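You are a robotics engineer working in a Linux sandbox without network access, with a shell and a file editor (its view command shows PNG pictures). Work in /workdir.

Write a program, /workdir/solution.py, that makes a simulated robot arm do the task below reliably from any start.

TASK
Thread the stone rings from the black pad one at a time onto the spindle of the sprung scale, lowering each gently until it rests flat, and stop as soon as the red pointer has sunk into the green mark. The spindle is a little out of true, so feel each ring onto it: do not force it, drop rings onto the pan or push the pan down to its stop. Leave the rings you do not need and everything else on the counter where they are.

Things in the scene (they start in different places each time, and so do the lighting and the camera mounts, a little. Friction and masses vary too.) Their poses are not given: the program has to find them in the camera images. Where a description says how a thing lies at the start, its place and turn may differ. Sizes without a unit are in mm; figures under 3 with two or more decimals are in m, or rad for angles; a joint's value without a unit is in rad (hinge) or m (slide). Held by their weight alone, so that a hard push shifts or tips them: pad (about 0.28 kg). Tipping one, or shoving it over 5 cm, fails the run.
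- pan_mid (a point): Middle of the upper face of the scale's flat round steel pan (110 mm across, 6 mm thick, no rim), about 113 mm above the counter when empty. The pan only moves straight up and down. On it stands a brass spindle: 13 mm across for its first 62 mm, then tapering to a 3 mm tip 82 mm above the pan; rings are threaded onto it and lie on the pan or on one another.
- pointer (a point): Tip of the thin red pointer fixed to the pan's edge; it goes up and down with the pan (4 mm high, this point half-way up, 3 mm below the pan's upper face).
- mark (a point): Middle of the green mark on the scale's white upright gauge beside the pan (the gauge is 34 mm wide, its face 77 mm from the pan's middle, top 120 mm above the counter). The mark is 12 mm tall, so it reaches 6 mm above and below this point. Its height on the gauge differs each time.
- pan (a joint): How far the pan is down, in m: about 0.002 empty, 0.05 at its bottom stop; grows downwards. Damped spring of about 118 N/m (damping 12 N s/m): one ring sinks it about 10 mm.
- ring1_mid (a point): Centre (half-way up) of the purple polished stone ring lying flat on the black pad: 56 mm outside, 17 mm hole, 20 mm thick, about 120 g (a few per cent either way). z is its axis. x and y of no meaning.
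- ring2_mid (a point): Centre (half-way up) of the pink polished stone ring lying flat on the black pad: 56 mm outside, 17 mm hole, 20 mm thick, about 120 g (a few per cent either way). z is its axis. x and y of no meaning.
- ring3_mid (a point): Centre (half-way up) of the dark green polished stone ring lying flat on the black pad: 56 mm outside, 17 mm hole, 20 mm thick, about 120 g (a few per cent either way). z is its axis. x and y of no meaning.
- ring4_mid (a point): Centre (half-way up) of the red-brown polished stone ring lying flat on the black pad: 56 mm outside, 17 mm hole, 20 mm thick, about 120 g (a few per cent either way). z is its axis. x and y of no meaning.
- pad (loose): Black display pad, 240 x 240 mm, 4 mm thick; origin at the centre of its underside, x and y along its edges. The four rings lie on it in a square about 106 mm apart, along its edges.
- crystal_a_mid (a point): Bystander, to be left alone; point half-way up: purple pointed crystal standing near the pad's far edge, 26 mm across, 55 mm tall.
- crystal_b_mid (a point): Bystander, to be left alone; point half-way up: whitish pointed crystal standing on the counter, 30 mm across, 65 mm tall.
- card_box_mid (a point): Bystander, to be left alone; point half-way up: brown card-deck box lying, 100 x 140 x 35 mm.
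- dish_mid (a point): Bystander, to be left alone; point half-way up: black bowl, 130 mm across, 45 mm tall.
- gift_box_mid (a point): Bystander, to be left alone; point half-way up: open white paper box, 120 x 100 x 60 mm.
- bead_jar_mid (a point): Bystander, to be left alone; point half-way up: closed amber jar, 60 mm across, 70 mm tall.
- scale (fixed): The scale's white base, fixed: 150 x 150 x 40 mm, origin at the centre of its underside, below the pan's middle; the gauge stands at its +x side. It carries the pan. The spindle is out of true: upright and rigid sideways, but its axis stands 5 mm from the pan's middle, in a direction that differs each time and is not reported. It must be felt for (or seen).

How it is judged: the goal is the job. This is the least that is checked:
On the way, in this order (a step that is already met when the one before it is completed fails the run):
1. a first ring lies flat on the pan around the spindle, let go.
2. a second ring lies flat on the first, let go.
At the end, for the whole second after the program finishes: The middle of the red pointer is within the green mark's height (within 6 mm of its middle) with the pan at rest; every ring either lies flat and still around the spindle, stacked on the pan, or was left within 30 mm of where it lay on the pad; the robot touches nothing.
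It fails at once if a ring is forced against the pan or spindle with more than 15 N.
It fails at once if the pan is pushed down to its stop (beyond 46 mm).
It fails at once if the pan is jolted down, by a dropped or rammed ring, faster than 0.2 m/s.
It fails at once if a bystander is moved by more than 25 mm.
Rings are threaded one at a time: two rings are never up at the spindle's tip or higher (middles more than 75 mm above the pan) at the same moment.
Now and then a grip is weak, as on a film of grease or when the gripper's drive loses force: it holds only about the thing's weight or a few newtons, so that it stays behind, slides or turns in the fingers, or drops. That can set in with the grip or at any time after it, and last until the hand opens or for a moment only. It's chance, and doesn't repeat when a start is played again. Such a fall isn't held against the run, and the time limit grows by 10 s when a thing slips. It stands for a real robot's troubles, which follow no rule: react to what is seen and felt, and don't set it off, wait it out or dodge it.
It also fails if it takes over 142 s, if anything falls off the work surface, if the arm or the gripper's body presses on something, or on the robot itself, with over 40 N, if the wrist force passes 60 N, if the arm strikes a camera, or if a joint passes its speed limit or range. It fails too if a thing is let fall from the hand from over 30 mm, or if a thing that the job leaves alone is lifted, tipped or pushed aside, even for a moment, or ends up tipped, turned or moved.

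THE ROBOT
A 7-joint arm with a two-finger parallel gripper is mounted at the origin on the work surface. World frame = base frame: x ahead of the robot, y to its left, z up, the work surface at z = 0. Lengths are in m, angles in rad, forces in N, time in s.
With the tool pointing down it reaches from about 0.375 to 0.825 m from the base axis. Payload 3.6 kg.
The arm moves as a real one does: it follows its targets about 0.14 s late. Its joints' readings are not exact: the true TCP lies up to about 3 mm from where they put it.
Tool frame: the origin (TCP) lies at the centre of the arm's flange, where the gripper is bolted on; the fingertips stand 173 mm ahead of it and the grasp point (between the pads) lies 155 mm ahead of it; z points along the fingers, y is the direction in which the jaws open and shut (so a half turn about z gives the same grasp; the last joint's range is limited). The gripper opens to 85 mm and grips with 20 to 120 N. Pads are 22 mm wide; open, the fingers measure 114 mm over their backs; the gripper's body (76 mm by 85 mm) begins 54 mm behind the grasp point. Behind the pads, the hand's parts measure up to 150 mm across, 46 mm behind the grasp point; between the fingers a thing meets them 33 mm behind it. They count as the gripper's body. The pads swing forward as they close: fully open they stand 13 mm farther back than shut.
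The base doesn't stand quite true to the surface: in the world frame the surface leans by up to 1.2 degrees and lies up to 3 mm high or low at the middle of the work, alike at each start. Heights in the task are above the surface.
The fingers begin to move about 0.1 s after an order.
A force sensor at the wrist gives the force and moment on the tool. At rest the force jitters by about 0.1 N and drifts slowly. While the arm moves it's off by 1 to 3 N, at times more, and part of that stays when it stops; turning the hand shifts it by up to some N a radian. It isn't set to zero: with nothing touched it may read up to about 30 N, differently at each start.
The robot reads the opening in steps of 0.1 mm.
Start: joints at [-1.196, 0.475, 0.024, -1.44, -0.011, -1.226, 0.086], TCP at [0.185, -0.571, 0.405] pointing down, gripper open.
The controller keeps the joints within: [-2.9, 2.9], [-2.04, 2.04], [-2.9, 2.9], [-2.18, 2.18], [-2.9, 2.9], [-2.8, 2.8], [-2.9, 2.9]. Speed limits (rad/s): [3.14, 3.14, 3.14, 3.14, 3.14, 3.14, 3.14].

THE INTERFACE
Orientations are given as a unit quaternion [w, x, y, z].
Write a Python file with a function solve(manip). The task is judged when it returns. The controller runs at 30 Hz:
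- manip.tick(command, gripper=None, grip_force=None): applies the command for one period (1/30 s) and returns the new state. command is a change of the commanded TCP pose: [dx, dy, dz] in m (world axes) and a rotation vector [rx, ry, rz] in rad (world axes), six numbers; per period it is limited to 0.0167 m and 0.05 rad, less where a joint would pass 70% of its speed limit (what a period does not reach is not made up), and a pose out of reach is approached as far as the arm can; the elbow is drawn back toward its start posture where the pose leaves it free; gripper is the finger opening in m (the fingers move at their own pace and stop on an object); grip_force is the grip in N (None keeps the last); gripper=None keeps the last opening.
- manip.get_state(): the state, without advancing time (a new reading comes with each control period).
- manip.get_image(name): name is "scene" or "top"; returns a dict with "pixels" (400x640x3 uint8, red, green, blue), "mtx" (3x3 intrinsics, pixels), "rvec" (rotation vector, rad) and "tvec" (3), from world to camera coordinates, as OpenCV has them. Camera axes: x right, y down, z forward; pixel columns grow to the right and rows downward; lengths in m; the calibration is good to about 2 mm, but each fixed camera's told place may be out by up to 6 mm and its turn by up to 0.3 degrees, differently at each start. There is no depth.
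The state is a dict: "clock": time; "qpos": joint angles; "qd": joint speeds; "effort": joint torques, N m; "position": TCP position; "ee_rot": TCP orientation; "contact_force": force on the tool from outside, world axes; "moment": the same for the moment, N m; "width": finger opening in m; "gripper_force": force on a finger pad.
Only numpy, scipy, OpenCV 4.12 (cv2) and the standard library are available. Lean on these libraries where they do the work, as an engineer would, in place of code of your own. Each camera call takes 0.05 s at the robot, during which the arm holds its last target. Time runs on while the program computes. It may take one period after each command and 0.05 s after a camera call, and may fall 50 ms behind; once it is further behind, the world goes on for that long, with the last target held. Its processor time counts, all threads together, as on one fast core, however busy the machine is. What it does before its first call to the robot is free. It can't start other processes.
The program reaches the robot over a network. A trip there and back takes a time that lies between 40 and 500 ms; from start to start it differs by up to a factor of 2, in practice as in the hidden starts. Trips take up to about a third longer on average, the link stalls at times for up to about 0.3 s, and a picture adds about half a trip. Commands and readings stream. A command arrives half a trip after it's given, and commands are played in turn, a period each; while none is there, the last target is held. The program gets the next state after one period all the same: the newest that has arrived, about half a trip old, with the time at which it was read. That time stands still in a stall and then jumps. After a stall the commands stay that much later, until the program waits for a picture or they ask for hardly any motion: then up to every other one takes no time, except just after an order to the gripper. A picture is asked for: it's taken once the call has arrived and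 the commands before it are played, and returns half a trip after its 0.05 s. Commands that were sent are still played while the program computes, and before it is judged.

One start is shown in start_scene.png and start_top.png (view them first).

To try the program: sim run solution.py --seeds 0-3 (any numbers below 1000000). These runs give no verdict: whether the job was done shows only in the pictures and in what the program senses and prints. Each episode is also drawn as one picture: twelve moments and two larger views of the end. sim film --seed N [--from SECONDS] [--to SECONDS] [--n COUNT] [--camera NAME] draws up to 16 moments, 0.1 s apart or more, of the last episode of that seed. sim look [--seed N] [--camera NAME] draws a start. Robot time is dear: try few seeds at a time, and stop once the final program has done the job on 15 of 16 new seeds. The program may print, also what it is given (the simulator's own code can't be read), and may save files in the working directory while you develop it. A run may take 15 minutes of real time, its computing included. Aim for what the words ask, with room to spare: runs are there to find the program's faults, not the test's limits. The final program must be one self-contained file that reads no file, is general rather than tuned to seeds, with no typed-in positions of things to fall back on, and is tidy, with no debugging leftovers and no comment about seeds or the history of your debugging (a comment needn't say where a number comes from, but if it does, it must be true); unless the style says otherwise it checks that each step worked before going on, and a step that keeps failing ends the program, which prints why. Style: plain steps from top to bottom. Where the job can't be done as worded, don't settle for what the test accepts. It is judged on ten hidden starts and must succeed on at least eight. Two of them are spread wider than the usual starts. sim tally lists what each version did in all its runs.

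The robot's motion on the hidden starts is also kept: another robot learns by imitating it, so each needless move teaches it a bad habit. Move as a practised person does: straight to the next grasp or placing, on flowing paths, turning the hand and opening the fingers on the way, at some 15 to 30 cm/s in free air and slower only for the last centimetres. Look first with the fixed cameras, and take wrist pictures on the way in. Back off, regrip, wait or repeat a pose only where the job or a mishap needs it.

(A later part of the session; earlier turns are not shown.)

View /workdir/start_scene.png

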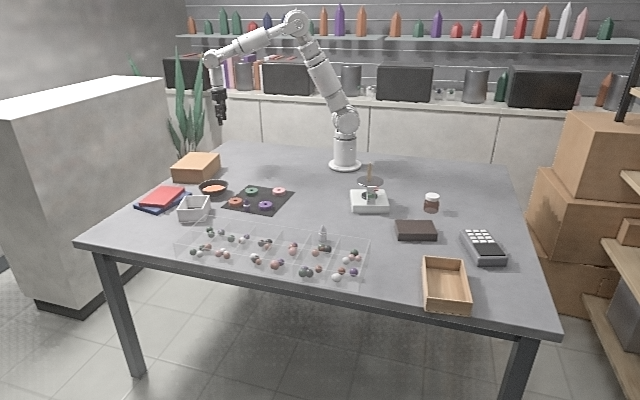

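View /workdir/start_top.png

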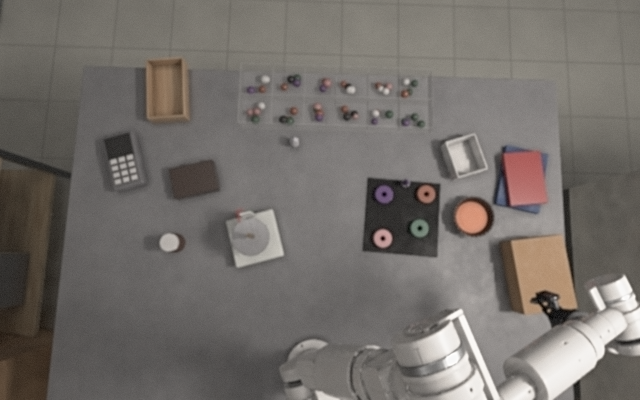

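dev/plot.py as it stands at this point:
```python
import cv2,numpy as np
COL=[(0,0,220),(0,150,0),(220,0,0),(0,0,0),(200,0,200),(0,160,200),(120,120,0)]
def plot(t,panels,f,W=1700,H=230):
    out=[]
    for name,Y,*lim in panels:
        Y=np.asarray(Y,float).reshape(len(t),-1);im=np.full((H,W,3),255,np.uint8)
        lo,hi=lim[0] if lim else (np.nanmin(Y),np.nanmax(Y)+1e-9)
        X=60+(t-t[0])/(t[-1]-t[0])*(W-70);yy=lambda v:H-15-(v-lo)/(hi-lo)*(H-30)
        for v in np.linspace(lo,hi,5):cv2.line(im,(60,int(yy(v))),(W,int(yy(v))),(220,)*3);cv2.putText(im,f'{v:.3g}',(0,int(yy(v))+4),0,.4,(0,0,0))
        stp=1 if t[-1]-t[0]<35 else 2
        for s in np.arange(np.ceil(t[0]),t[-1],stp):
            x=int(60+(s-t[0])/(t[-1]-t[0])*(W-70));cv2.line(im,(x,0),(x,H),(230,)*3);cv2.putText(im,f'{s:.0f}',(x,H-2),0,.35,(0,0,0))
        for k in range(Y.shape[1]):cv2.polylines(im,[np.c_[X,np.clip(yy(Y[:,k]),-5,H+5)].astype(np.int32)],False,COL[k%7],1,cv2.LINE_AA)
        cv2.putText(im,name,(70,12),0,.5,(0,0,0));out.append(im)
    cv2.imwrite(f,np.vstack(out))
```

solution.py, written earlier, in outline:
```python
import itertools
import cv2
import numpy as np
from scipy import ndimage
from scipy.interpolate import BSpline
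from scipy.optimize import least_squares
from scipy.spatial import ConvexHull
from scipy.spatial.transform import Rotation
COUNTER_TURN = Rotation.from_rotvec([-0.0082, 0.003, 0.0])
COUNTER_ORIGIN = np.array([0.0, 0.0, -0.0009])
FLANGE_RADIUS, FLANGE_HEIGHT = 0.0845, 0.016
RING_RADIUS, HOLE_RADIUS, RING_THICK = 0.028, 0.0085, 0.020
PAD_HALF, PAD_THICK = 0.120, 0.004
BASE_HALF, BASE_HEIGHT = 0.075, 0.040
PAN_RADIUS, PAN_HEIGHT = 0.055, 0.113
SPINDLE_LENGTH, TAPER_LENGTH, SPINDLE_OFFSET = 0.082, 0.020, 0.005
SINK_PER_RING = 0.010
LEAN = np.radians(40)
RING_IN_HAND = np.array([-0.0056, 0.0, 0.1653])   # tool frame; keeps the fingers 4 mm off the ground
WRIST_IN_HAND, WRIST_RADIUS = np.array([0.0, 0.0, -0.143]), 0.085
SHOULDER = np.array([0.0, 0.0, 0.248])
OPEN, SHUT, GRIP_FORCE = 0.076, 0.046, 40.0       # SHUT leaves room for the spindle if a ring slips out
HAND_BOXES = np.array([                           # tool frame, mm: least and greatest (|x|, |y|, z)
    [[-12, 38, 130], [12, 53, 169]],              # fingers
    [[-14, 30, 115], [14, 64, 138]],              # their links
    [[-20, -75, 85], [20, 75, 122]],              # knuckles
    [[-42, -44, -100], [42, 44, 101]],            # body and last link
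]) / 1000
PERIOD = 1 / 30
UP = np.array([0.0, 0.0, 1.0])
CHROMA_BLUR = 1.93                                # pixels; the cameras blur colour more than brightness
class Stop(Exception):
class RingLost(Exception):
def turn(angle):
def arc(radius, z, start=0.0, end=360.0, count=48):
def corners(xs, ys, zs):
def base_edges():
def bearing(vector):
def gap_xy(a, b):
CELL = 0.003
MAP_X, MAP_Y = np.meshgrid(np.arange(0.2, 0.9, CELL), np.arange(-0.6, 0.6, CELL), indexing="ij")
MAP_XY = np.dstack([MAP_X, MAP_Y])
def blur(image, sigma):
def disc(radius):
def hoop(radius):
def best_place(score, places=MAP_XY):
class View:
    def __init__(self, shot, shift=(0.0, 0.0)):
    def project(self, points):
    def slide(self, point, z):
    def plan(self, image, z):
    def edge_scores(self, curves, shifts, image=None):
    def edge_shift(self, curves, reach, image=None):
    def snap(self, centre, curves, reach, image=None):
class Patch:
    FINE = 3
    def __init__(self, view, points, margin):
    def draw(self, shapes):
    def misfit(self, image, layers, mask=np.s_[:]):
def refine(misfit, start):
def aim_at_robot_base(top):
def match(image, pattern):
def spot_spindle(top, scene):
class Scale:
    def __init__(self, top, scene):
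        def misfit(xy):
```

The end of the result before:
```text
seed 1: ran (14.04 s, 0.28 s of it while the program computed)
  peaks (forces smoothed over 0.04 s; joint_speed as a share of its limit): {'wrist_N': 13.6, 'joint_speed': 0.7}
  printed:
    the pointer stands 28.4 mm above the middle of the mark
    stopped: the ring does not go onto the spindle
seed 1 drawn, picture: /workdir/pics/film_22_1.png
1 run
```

```bash
cd /workdir; cat > dev/show.py <<'E'
import sys,pickle;sys.path[:0]=['.','dev']
from plot import *
np.set_printoptions(precision=4,suppress=True,linewidth=200)
R=pickle.load(open(f'data/r{sys.argv[1]}.pkl','rb'));log=R['log'][1:]
for e in R['ev']:print(e[0],R['log'][min(e[1],len(log))]['clock'],R['log'][e[2]-1]['clock'],e[3],e[4])
if len(sys.argv)>2:log=[l for l in log if float(sys.argv[2])<l['clock']<float(sys.argv[3])]
g=lambda k:np.array([l[k] for l in log]);t=g('clock');F=g('contact_force')-log[0]['contact_force'];M=g('moment')-log[0]['moment']
P=g('place');C=g('pose')
plot(t,[('z',np.c_[P[:,2],C[:,2]]),('xy',np.c_[P[:,:2],C[:,:2]]-np.tile(P[-1,:2],2)),('F',F),('M',M),('q',g('qpos')),('qd',g('qd')),('w,gf',np.c_[g('width')*1e3,g('gripper_force')])],'/tmp/a.png',H=200)
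ims=[p[2]['pixels'][100:310,150:510,::-1] if p[0]=='top' else p[2]['pixels'][70:280,150:510,::-1] for p in R['pics']]
while len(ims)%3:ims.append(ims[0]*0)
cv2.imwrite('/tmp/b.png',cv2.resize(np.vstack([np.hstack(ims[i:i+3]) for i in range(0,len(ims),3)]),None,fx=1.7,fy=1.7,interpolation=cv2.INTER_CUBIC))
E
python3 dev/show.py 1
```

View /tmp/a.png

View /workdir/pics/film_22_1.png

```text
pick 1.2667 4.7083 None []
carry 4.7417 6.925 None [array([0.5826, 0.14  ])]
find_held_ring 7.6167 6.925 [0.5757 0.1407 0.22  ] [array([0.5826, 0.14  , 0.22  ])]
line_up 7.6167 7.6167 [0.5847 0.1305] [array([-2.9 ,  1.55])]
thread 7.65 12.3667 False [array([0.5847, 0.1305])]
```

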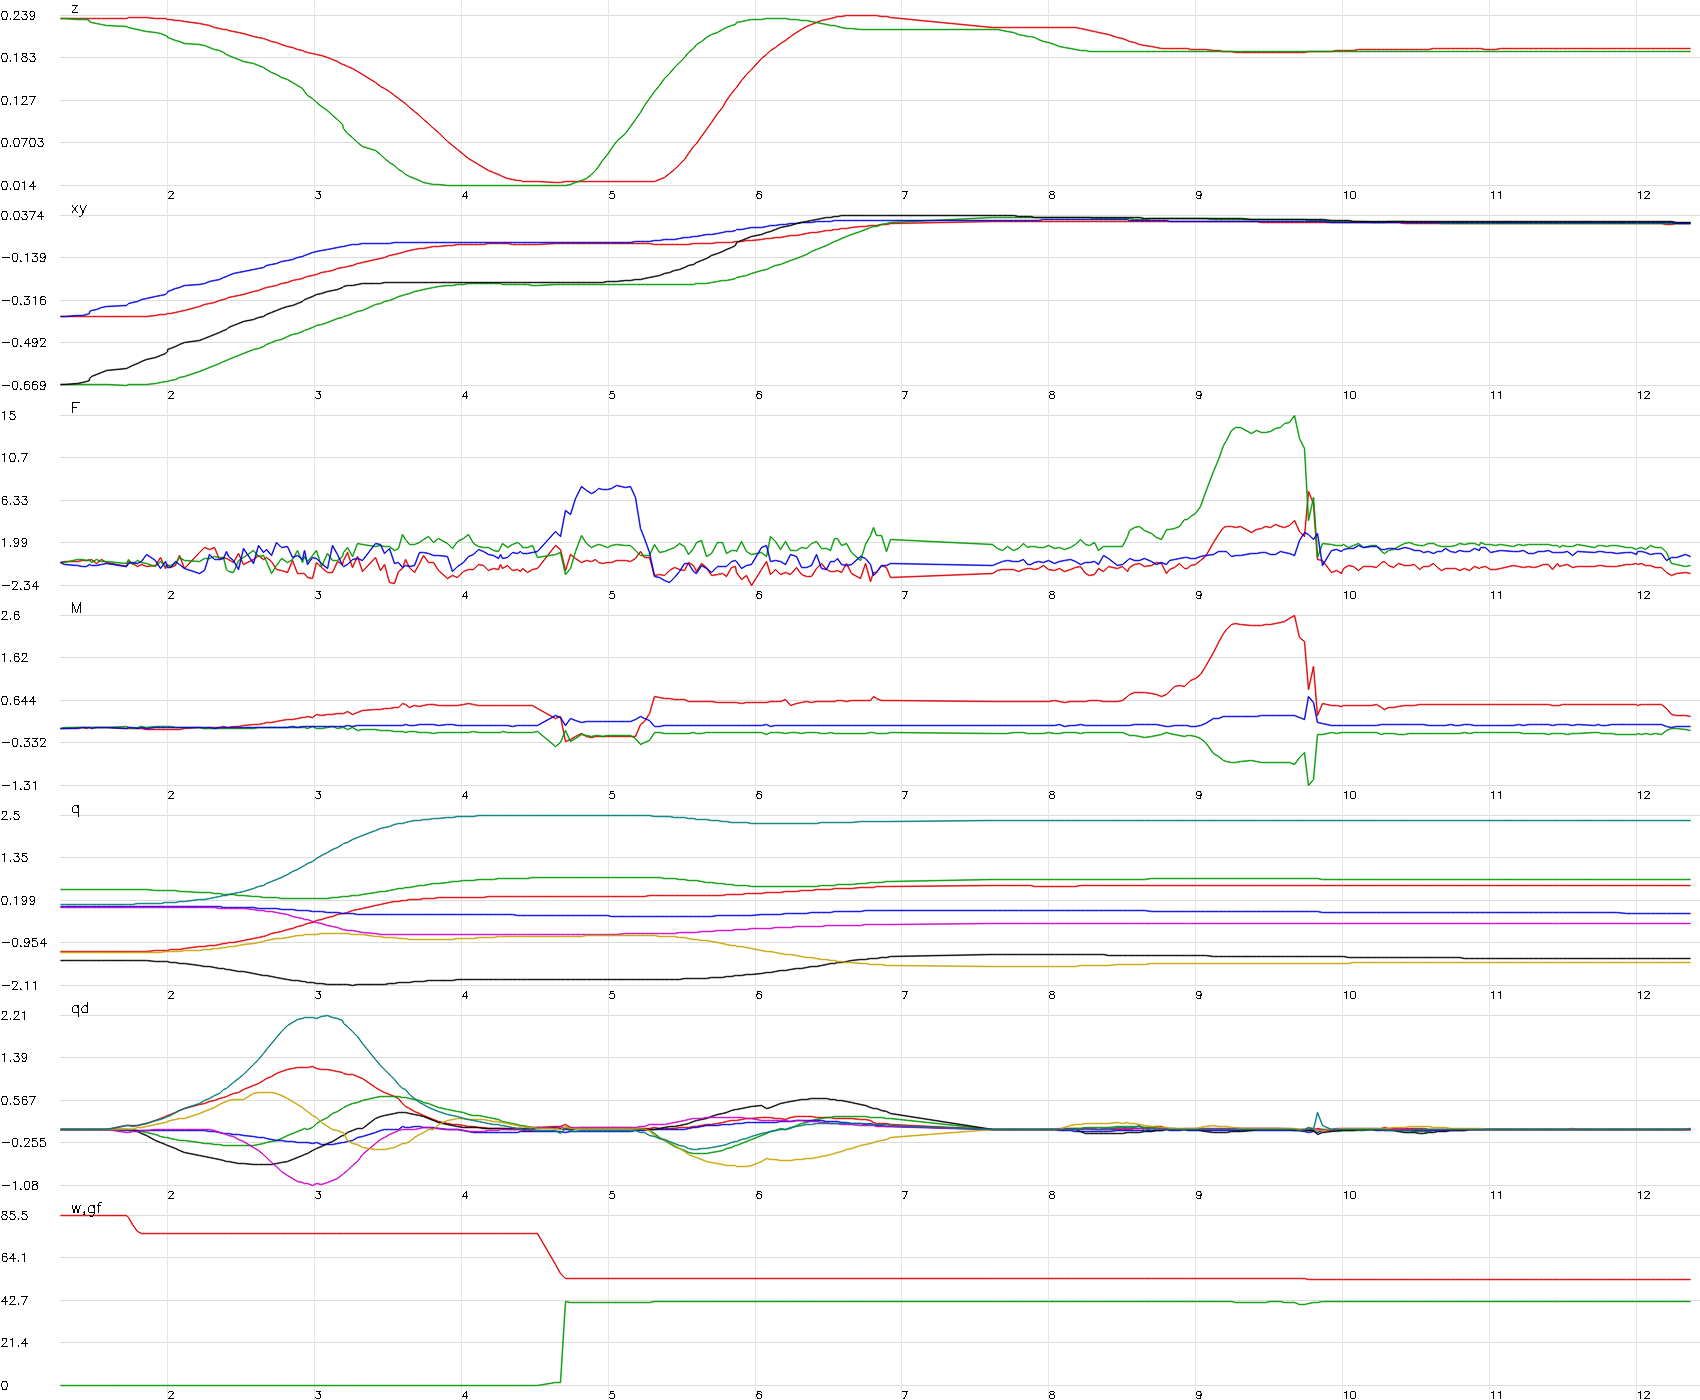

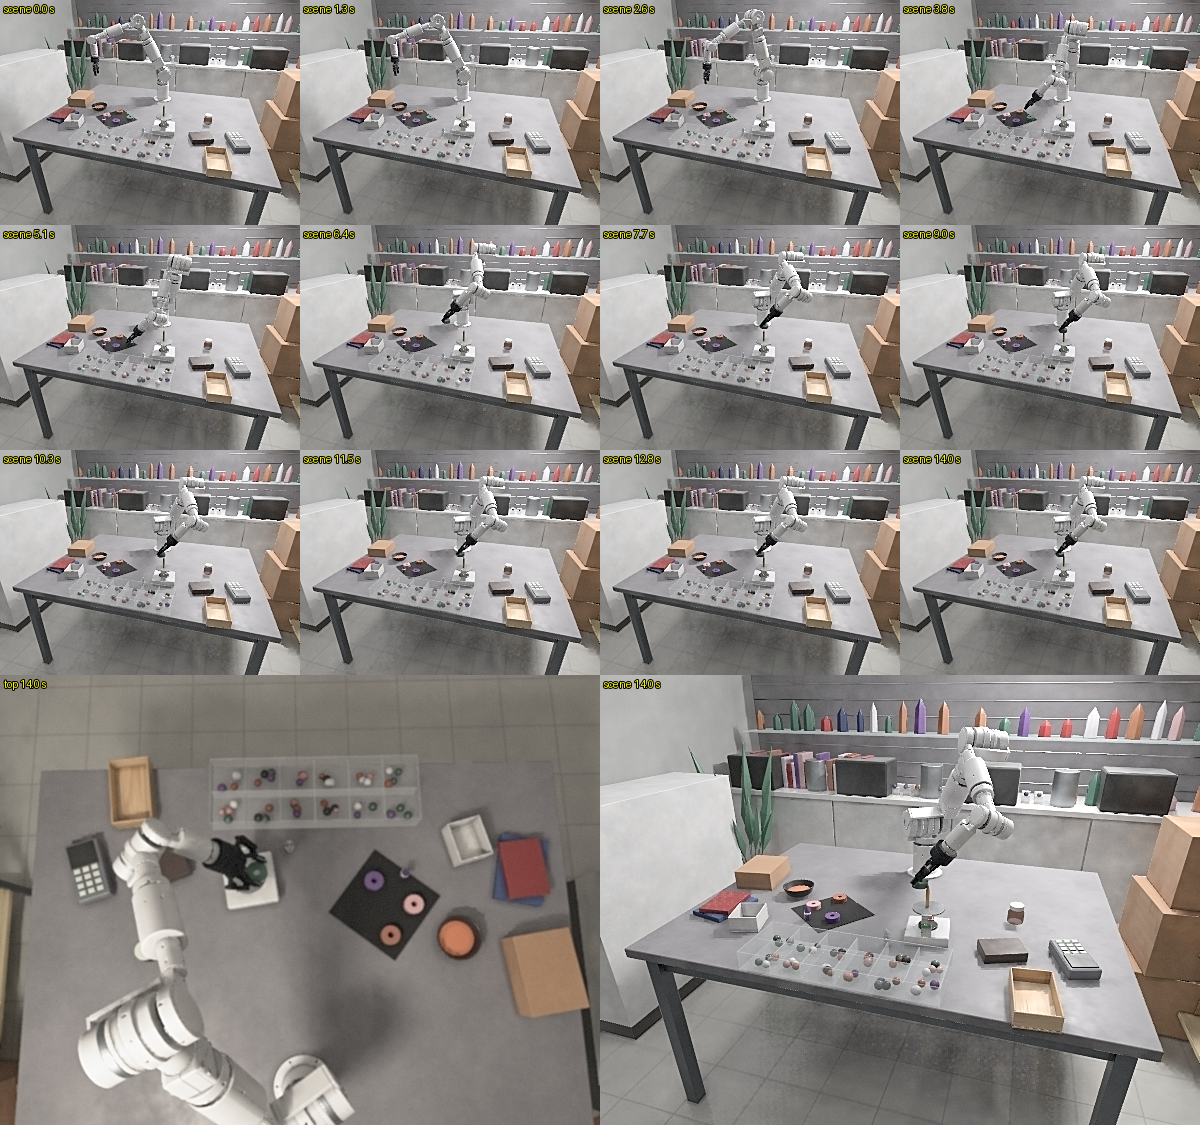

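```bash
cd /workdir; python3 - <<'E'
import sys,pickle;sys.path[:0]=['.','dev']
from solution import *
np.set_printoptions(precision=1,suppress=True,linewidth=200)
R=pickle.load(open('data/r1.pkl','rb'));log=R['log']
for l in log[1:]:
    if l['clock']<1.8 or 4<l['clock']<4.9 or 6.8<l['clock']<10.2:print(round(l['clock'],2),l['pose'][:3]*1e3,l['place']*1e3,l['contact_force']-log[1]['contact_force'],(l['moment']-log[1]['moment'])*10,round(l['width']*1e3,1))
print([ (p[0],p[3]['clock'],p[3]['position']*1e3) for p in R['pics']])
top=View(R['pics'][2][2],[-2.9,1.55]);c=np.array([.5757,.1407,.23]);u,v=top.project(c).astype(int)
im=cv2.resize(R['pics'][2][2]['pixels'][v-30:v+30,u-40:u+30,::-1],None,fx=12,fy=12,interpolation=cv2.INTER_CUBIC)
for r in (.028,.0085):cv2.polylines(im,[((top.project(c+arc(r,0))-[u-40,v-30]+.5)*12).astype(np.int32)],True,(0,0,255))
cv2.imwrite('/tmp/a.png',im)
E
```

View /tmp/a.png

```text
1.27 [ 183.9 -564.7  234.3] [ 182.6 -566.4  234.6] [0. 0. 0.] [0. 0. 0.] 85.5
1.3 [ 185.1 -562.9  234.1] [ 182.6 -566.4  234.6] [ 0.1 -0.  -0.3] [ 0.  0. -0.] 85.5
1.38 [ 186.9 -560.5  233.7] [ 182.6 -566.4  234.6] [ 0.1  0.2 -0.4] [0. 0. 0.] 85.5
1.42 [ 189.1 -557.4  233.3] [ 182.7 -566.4  234.6] [ 0.1  0.2 -0.4] [0.  0.1 0. ] 85.5
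1.45 [ 191.9 -553.6  232.7] [ 182.6 -566.4  234.6] [ 0.1  0.2 -0.5] [0.  0.1 0. ] 85.5
1.47 [ 195.2 -549.   232. ] [ 182.6 -566.4  234.6] [ 0.2  0.3 -0.3] [0.1 0.1 0.1] 85.5
1.47 [ 199.  -543.7  231.2] [ 182.6 -566.4  234.6] [ 0.2  0.3 -0.3] [0.1 0.1 0.1] 85.5
1.47 [ 203.3 -537.7  230.3] [ 182.6 -566.4  234.6] [ 0.2  0.3 -0.3] [0.1 0.1 0.1] 85.5
1.48 [ 208.1 -531.   229.3] [ 182.6 -566.4  234.6] [ 0.2  0.  -0.3] [ 0.   0.1 -0. ] 85.5
1.52 [ 213.4 -523.7  228.1] [ 182.6 -566.4  234.6] [-0.1  0.2 -0.4] [0.1 0.1 0. ] 85.5
1.55 [ 219.1 -515.8  226.9] [ 182.6 -566.4  234.6] [ 0.3  0.  -0.2] [0.  0.1 0.1] 85.5
1.58 [ 224.8 -507.8  225.6] [ 182.7 -566.4  234.6] [-0.1  0.  -0.2] [0. 0. 0.] 85.5
1.72 [ 230.6 -499.9  224.2] [ 182.5 -566.5  234.9] [-0.5 -0.1 -0.5] [-0.1  0.4 -0. ] 85.5
1.73 [ 236.3 -491.9  222.9] [ 182.7 -566.5  235.2] [ 0.   0.2 -0.2] [-0.1  0.2  0.1] 84.0
1.76 [ 242.  -484.   221.5] [ 183.  -566.4  235.5] [-0.1 -0.3 -0.1] [-0.1 -0.1  0. ] 80.9
1.79 [ 247.7 -476.1  220.1] [ 183.4 -566.   235.6] [-0.4  0.1 -0.2] [-0.1  0.   0. ] 77.0
4.02 [ 489.7 -140.    14. ] [ 482.6 -146.9   54.1] [-1.   2.4 -0.1] [ 5.4 -1.   0.6] 76.0
4.05 [ 489.7 -140.    14. ] [ 483.2 -145.8   49.4] [-0.8  2.8  0.6] [ 5.5 -0.9  0.5] 76.0
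4.08 [ 489.7 -140.    14. ] [ 483.8 -145.3   45.1] [-0.8  1.9  0.8] [ 5.4 -0.9  0.6] 76.0
4.12 [ 489.7 -140.    14. ] [ 484.3 -145.2   41.1] [-0.2  1.6  1.2] [ 5.2 -1.   0.6] 76.0
4.15 [ 489.7 -140.    14. ] [ 484.6 -145.3   37.3] [-0.4  1.4  1.1] [ 5.1 -0.9  0.6] 76.0
4.18 [ 489.7 -140.    14. ] [ 484.8 -145.6   33.8] [-0.9  1.4  0.7] [ 5.2 -1.   0.6] 76.0
4.22 [ 489.7 -140.    14. ] [ 484.9 -145.9   30.6] [-0.7  1.2  0.6] [ 5.2 -1.   0.7] 76.0
4.25 [ 489.7 -140.    14. ] [ 484.9 -146.3   27.7] [-0.8  1.1  0.3] [ 5.2 -1.   0.6] 76.0
4.27 [ 489.7 -140.    14. ] [ 484.9 -146.6   26.4] [-0.3  1.5  0.8] [ 5.2 -0.9  0.6] 76.0
4.27 [ 489.7 -140.    14. ] [ 484.9 -146.6   26.4] [-0.3  1.5  0.8] [ 5.2 -0.9  0.6] 76.0
4.28 [ 489.7 -140.    14. ] [ 484.9 -146.8   25.1] [-0.7  1.9  0.4] [ 5.2 -0.9  0.6] 76.0
4.32 [ 489.7 -140.    14. ] [ 484.8 -147.4   23. ] [-0.3  1.5  0.5] [ 5.2 -0.9  0.6] 76.0
4.35 [ 489.7 -140.    14. ] [ 484.7 -148.    21.3] [-0.8  1.8  1. ] [ 5.2 -0.9  0.5] 76.0
4.38 [ 489.7 -140.    14. ] [ 484.6 -148.8   19.9] [-0.8  2.   0.8] [ 5.2 -1.   0.5] 76.0
4.4 [ 489.7 -140.    14. ] [ 484.5 -149.2   19.4] [-1.   1.8  1.1] [ 5.2 -0.9  0.6] 76.0
4.42 [ 489.7 -140.    14. ] [ 484.5 -149.6   19. ] [-0.6  1.5  0.9] [ 5.2 -1.   0.6] 76.0
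4.45 [ 489.7 -140.    14. ] [ 484.4 -150.5   18.4] [-1.   1.5  0.9] [ 5.2 -1.   0.7] 76.0
4.48 [ 489.7 -140.    14. ] [ 484.4 -151.4   18.1] [-0.8  1.7  1. ] [ 5.1 -1.   0.7] 76.0
4.52 [ 489.7 -140.    14. ] [ 484.2 -152.    18. ] [-0.7  0.4  1.1] [ 4.4 -0.8  0.6] 76.0
4.64 [ 489.7 -140.    14. ] [ 484.9 -150.4   17.4] [1.7 0.8 3.1] [ 2.1 -4.2  3. ] 60.8
4.67 [ 489.7 -140.    14. ] [ 485.5 -150.1   17.6] [1.3 1.  2.7] [ 2.7 -3.4  2.3] 55.9
4.71 [ 489.7 -140.    14. ] [ 485.6 -149.7   18. ] [-0.8 -1.3  5.3] [-3.1 -0.6  0.5] 53.5
4.74 [ 489.7 -140.    15.2] [ 485.6 -149.4   18.1] [ 0.8 -0.7  4.8] [-2.7 -3.   2.1] 53.3
4.78 [ 489.7 -140.    16.9] [ 485.6 -149.4   18.1] [0.3 1.1 6.5] [-2.  -2.4  1.7] 53.3
4.82 [ 489.7 -139.9   19.6] [ 485.6 -149.5   18.1] [0.  2.7 7.7] [-1.2 -1.4  1.2] 53.3
4.85 [ 489.7 -139.9   23.2] [ 485.6 -149.4   18.1] [0.2 1.9 7.3] [-1.9 -1.8  1.5] 53.3
4.88 [ 489.8 -139.8   27.6] [ 485.6 -149.4   18.1] [0.  1.5 7. ] [-2.1 -1.8  1.5] 53.3
6.81 [582.6 140.  220. ] [562.7  90.9 238.3] [-1.   3.5 -1.4] [ 7.2 -1.   0.5] 53.3
6.83 [582.6 140.  220. ] [563.6  93.7 238. ] [-1.1  2.7 -1. ] [ 6.8 -1.1  0.5] 53.3
6.86 [582.6 140.  220. ] [565.3  98.7 237.4] [-0.4  2.7 -0.3] [ 6.3 -1.2  0.7] 53.3
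6.89 [582.6 140.  220. ] [566.9 103.5 236.7] [-0.6  1.1 -0.4] [ 6.3 -1.2  0.6] 53.3
6.92 [582.6 140.  220. ] [568.4 108.1 235.8] [-1.5  2.3 -0.2] [ 6.4 -1.1  0.7] 53.3
7.62 [582.6 140.  220. ] [577.8 131.2 223.1] [-1.1  1.7 -0.4] [ 6.2 -1.1  0.6] 53.3
7.65 [582.8 139.  219.6] [577.9 131.1 223.1] [-0.8  1.4 -0.1] [ 6.2 -1.2  0.6] 53.3
7.68 [583.  138.  218.7] [577.9 130.9 223.1] [-0.8  1.2  0. ] [ 6.2 -1.2  0.6] 53.3
7.72 [583.2 137.  217.3] [578.  130.7 223.1] [-0.7  1.6  0.1] [ 6.1 -1.2  0.6] 53.3
7.76 [583.4 136.  215.6] [578.  130.5 223.1] [-0.7  1.2  0. ] [ 6.1 -1.1  0.6] 53.3
7.79 [583.7 135.1 213.8] [578.  130.3 223.1] [-0.9  1.3  0.1] [ 6.2 -1.1  0.6] 53.3
7.83 [583.9 134.1 212.4] [578.1 130.2 223.1] [-0.8  1.9  0.3] [ 6.2 -1.1  0.6] 53.3
7.86 [584.1 133.1 211.2] [578.1 130.  223.1] [-0.7  1.5 -0.2] [ 6.2 -1.2  0.6] 53.3
7.88 [584.3 132.2 210.2] [578.1 129.9 223.1] [-0.6  1.6 -0.2] [ 6.1 -1.1  0.6] 53.3
7.9 [584.4 131.6 208.8] [578.2 129.7 223.1] [-0.8  1.5 -0.1] [ 6.2 -1.2  0.6] 53.3
7.93 [584.5 131.2 206.9] [578.2 129.5 223.1] [-0.7  1.5  0.1] [ 6.2 -1.1  0.6] 53.3
7.97 [584.6 130.9 204.6] [578.3 129.3 223.1] [-0.4  1.5 -0. ] [ 6.1 -1.2  0.6] 53.3
8.0 [584.6 130.8 202.1] [578.3 129.1 223.1] [-0.7  1.7  0.2] [ 6.2 -1.1  0.7] 53.3
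8.04 [584.6 130.7 199.9] [578.4 128.8 223.1] [-0.9  1.4 -0.1] [ 6.3 -1.2  0.7] 53.3
8.07 [584.7 130.6 197.9] [578.4 128.4 223.1] [-0.7  1.5  0. ] [ 6.1 -1.3  0.7] 53.3
8.11 [584.7 130.5 196.2] [578.4 128.3 223.1] [-1.   1.3  0.1] [ 5.9 -0.9  0.5] 53.3
8.15 [584.7 130.5 194.6] [579.  128.6 222.8] [-0.7  1.5  0.3] [ 6.2 -1.   0.5] 53.3
8.18 [584.7 130.5 193.4] [579.6 128.7 222.3] [-0.5  1.8  0. ] [ 6.1 -1.1  0.6] 53.3
8.22 [584.7 130.5 192.3] [580.1 128.6 221.4] [-0.4  2.3 -0.2] [ 6.1 -1.3  0.7] 53.3
8.25 [584.7 130.5 191.6] [580.2 128.3 220.2] [-1.2  1.8  0. ] [ 6.1 -1.1  0.6] 53.3
8.28 [584.7 130.5 191.1] [580.1 128.  219. ] [-1.3  1.7 -0.1] [ 6.2 -1.1  0.6] 53.3
8.31 [584.7 130.5 191. ] [580.  127.4 217.4] [-1.3  2.   0.1] [ 6.3 -1.1  0.6] 53.3
8.34 [584.7 130.5 191. ] [580.  126.8 216. ] [-0.6  1.2 -0.3] [ 6.3 -1.1  0.6] 53.3
8.38 [584.7 130.5 191. ] [580.  126.2 214.6] [-1.   1.6  0.7] [ 6.1 -1.1  0.6] 53.3
8.41 [584.7 130.5 191. ] [580.  125.5 213. ] [-0.5  1.6  0.3] [ 6.  -1.1  0.6] 53.3
8.47 [584.7 130.5 191. ] [580.1 124.5 209.6] [-0.6  1.5 -0.3] [ 6.1 -1.1  0.6] 53.3
8.5 [584.7 130.5 191. ] [580.1 124.  207.4] [-0.5  1.6 -0.3] [ 6.2 -1.1  0.5] 53.3
8.53 [584.7 130.5 191. ] [580.1 123.5 205.2] [-0.9  2.6  0.2] [ 7.3 -1.4  0.6] 53.3
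8.55 [584.1 129.7 191. ] [580.2 123.4 204.2] [-0.5  3.2  0.4] [ 7.8 -1.6  0.7] 53.3
8.58 [583.5 128.8 191. ] [580.2 123.2 202.2] [-0.3  3.6  0.2] [ 8.2 -1.8  0.8] 53.3
8.62 [582.9 128.  191. ] [580.2 123.1 200.5] [-0.1  3.7  0.1] [ 8.3 -1.9  0.8] 53.3
8.65 [582.4 127.2 191. ] [580.2 123.3 198.9] [-0.4  3.3  0.3] [ 8.2 -2.1  0.7] 53.3
8.7 [581.8 126.3 191. ] [579.9 123.8 197. ] [-0.3  2.9  0. ] [ 7.9 -1.9  0.8] 53.3
8.73 [581.4 125.9 191. ] [579.7 124.3 196. ] [-0.   2.5 -0.2] [ 7.6 -1.7  0.8] 53.3
8.77 [581.  125.8 191. ] [579.5 124.9 195.3] [-0.2  2.3 -0. ] [ 7.2 -1.5  0.7] 53.3
8.8 [580.6 126.  191. ] [579.3 125.4 194.7] [-1.1  3.3 -0.3] [ 7.7 -1.   0.3] 53.3
8.82 [580.1 126.3 191. ] [579.3 125.3 194.4] [-0.8  3.3  0.1] [ 8.5 -1.2  0.4] 53.3
8.86 [579.9 126.5 191. ] [579.5 124.9 194.2] [-0.5  3.4  0.3] [ 9.5 -1.5  0.6] 53.3
8.89 [579.8 126.5 191. ] [579.6 124.8 194.2] [-0.2  3.6  0.4] [ 9.7 -1.8  0.6] 53.3
8.93 [579.8 126.4 191. ] [579.6 124.8 194.1] [-0.7  4.3  0.4] [ 9.6 -1.8  0.6] 53.3
8.94 [579.9 126.3 191. ] [579.6 124.7 194.1] [-0.6  4.4  0.4] [10.2 -1.8  0.5] 53.3
8.97 [579.9 126.3 191. ] [579.6 124.5 194. ] [-0.4  4.6  0.4] [10.9 -1.8  0.5] 53.3
9.0 [579.9 126.2 191. ] [579.7 124.4 194. ] [-0.2  5.   0.4] [11.3 -1.9  0.5] 53.3
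9.03 [579.9 126.1 191. ] [579.7 124.2 193.9] [0.2 5.6 0.5] [12.2 -2.3  0.6] 53.3
9.07 [579.9 125.9 191. ] [579.5 123.8 193.5] [0.6 7.1 0.6] [14.  -3.2  1. ] 53.3
9.12 [579.9 125.7 191. ] [579.2 123.  192.4] [2.  9.3 0.8] [17.5 -5.8  2.2] 53.3
9.16 [579.9 125.2 191. ] [578.9 122.6 191.7] [ 2.8 10.5  1.1] [19.6 -6.5  2.3] 53.3
9.19 [579.7 124.8 191. ] [578.6 122.2 191. ] [ 3.5 11.8  1. ] [21.7 -7.5  2.6] 53.3
9.21 [579.5 124.4 191. ] [578.4 122.  190.6] [ 3.6 12.4  1.1] [22.6 -7.7  2.7] 53.3
9.21 [579.3 124.  191. ] [578.4 122.  190.6] [ 3.6 12.4  1.1] [22.6 -7.7  2.7] 53.3
9.24 [579.2 123.8 191. ] [578.  121.8 190.1] [ 3.7 13.4  0.6] [23.9 -7.9  2.7] 53.3
9.28 [579.  123.6 191. ] [577.5 121.7 189.9] [ 3.5 13.7  0.6] [24.  -7.8  2.6] 53.3
9.31 [578.6 123.4 191. ] [577.1 121.7 189.8] [ 3.6 13.7  0.7] [23.9 -7.8  2.6] 53.3
9.38 [578.3 123.3 191. ] [576.4 121.8 189.7] [ 3.  13.2  0.9] [23.5 -7.6  2.7] 53.3
9.42 [577.8 123.3 191. ] [576.3 121.7 189.7] [ 3.4 13.4  0.8] [23.5 -7.6  2.7] 53.3
9.45 [577.5 123.2 191. ] [576.2 121.7 189.7] [ 3.4 13.2  0.9] [23.5 -7.8  2.8] 53.3
9.47 [577.2 123.2 191. ] [576.1 121.7 189.7] [ 3.6 13.3  1. ] [23.7 -8.   2.9] 53.3
9.51 [577.  123.2 191. ] [576.1 121.7 189.7] [ 3.6 13.3  0.7] [23.7 -7.9  2.9] 53.3
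9.54 [576.9 123.1 191. ] [576.1 121.6 189.7] [ 3.8 13.6  0.7] [23.9 -8.   2.9] 53.3
9.57 [576.8 123.1 191. ] [576.1 121.6 189.7] [ 3.7 13.8  1.1] [24.2 -7.9  2.9] 53.3
9.61 [576.7 123.1 191. ] [576.1 121.5 189.7] [ 3.6 14.1  1. ] [24.6 -7.9  2.8] 53.3
9.64 [576.7 123.  191. ] [576.1 121.4 189.6] [ 3.8 14.2  0.9] [25.2 -8.   2.9] 53.3
9.68 [576.6 122.9 191. ] [576.  121.3 189.5] [ 4.2 15.   0.7] [26.  -8.3  3. ] 53.3
9.71 [576.6 122.9 191. ] [575.8 120.7 189.6] [ 3.1 12.6  2.2] [20.8 -6.7  2.4] 53.3
9.74 [576.5 122.6 191. ] [575.6 119.8 189.9] [ 2.6 11.6  3. ] [19.8 -5.7  2. ] 53.3
9.77 [576.3 122.1 191. ] [575.6 118.8 190.2] [7.2 4.2 2.8] [  8.9 -13.1   7.3] 53.2
9.8 [576.5 121.2 191. ] [575.8 117.5 190.4] [6.  6.5 2.3] [ 14.1 -11.7   5.9] 53.2
9.83 [576.6 120.3 191. ] [575.2 116.4 190.7] [0.3 0.5 2.9] [ 2.8 -1.4  1.2] 53.2
9.87 [576.4 119.4 191. ] [574.3 115.3 190.7] [ 0.1  1.9 -0.3] [ 5.7 -1.6  1. ] 53.2
9.93 [575.9 118.5 191. ] [573.6 113.8 191. ] [-1.1  1.8  1.2] [ 5.2 -1.   0.6] 53.2
9.96 [575.4 117.7 191. ] [573.2 113.2 191.5] [-0.8  1.7  1.3] [ 5.2 -1.2  0.7] 53.2
9.99 [574.9 116.8 191. ] [573.  112.7 191.9] [-1.2  1.7  1.1] [ 5.1 -0.9  0.5] 53.2
10.01 [574.4 116.  191. ] [572.9 112.4 192. ] [-0.7  1.8  1.3] [ 5.2 -1.   0.6] 53.2
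10.04 [574.  115.2 191. ] [572.8 112.1 192.3] [-0.3  1.5  1.4] [ 5.2 -1.   0.6] 53.2
10.07 [573.7 114.6 191. ] [572.7 111.7 192.6] [-0.4  1.7  1.4] [ 5.3 -1.1  0.6] 53.2
10.11 [573.5 114.1 191. ] [572.7 111.4 192.9] [-0.9  1.8  1.7] [ 5.3 -1.   0.6] 53.2
10.14 [573.3 113.7 191. ] [572.7 111.2 193.1] [-0.5  1.5  1.5] [ 5.3 -1.   0.7] 53.2
[('top', 0.45, array([ 184.5, -570.3,  403.1])), ('scene', 0.9333, array([ 184.5, -570.3,  403. ])), ('top', 7.575, array([598.1, 232. , 350.6]))]
```

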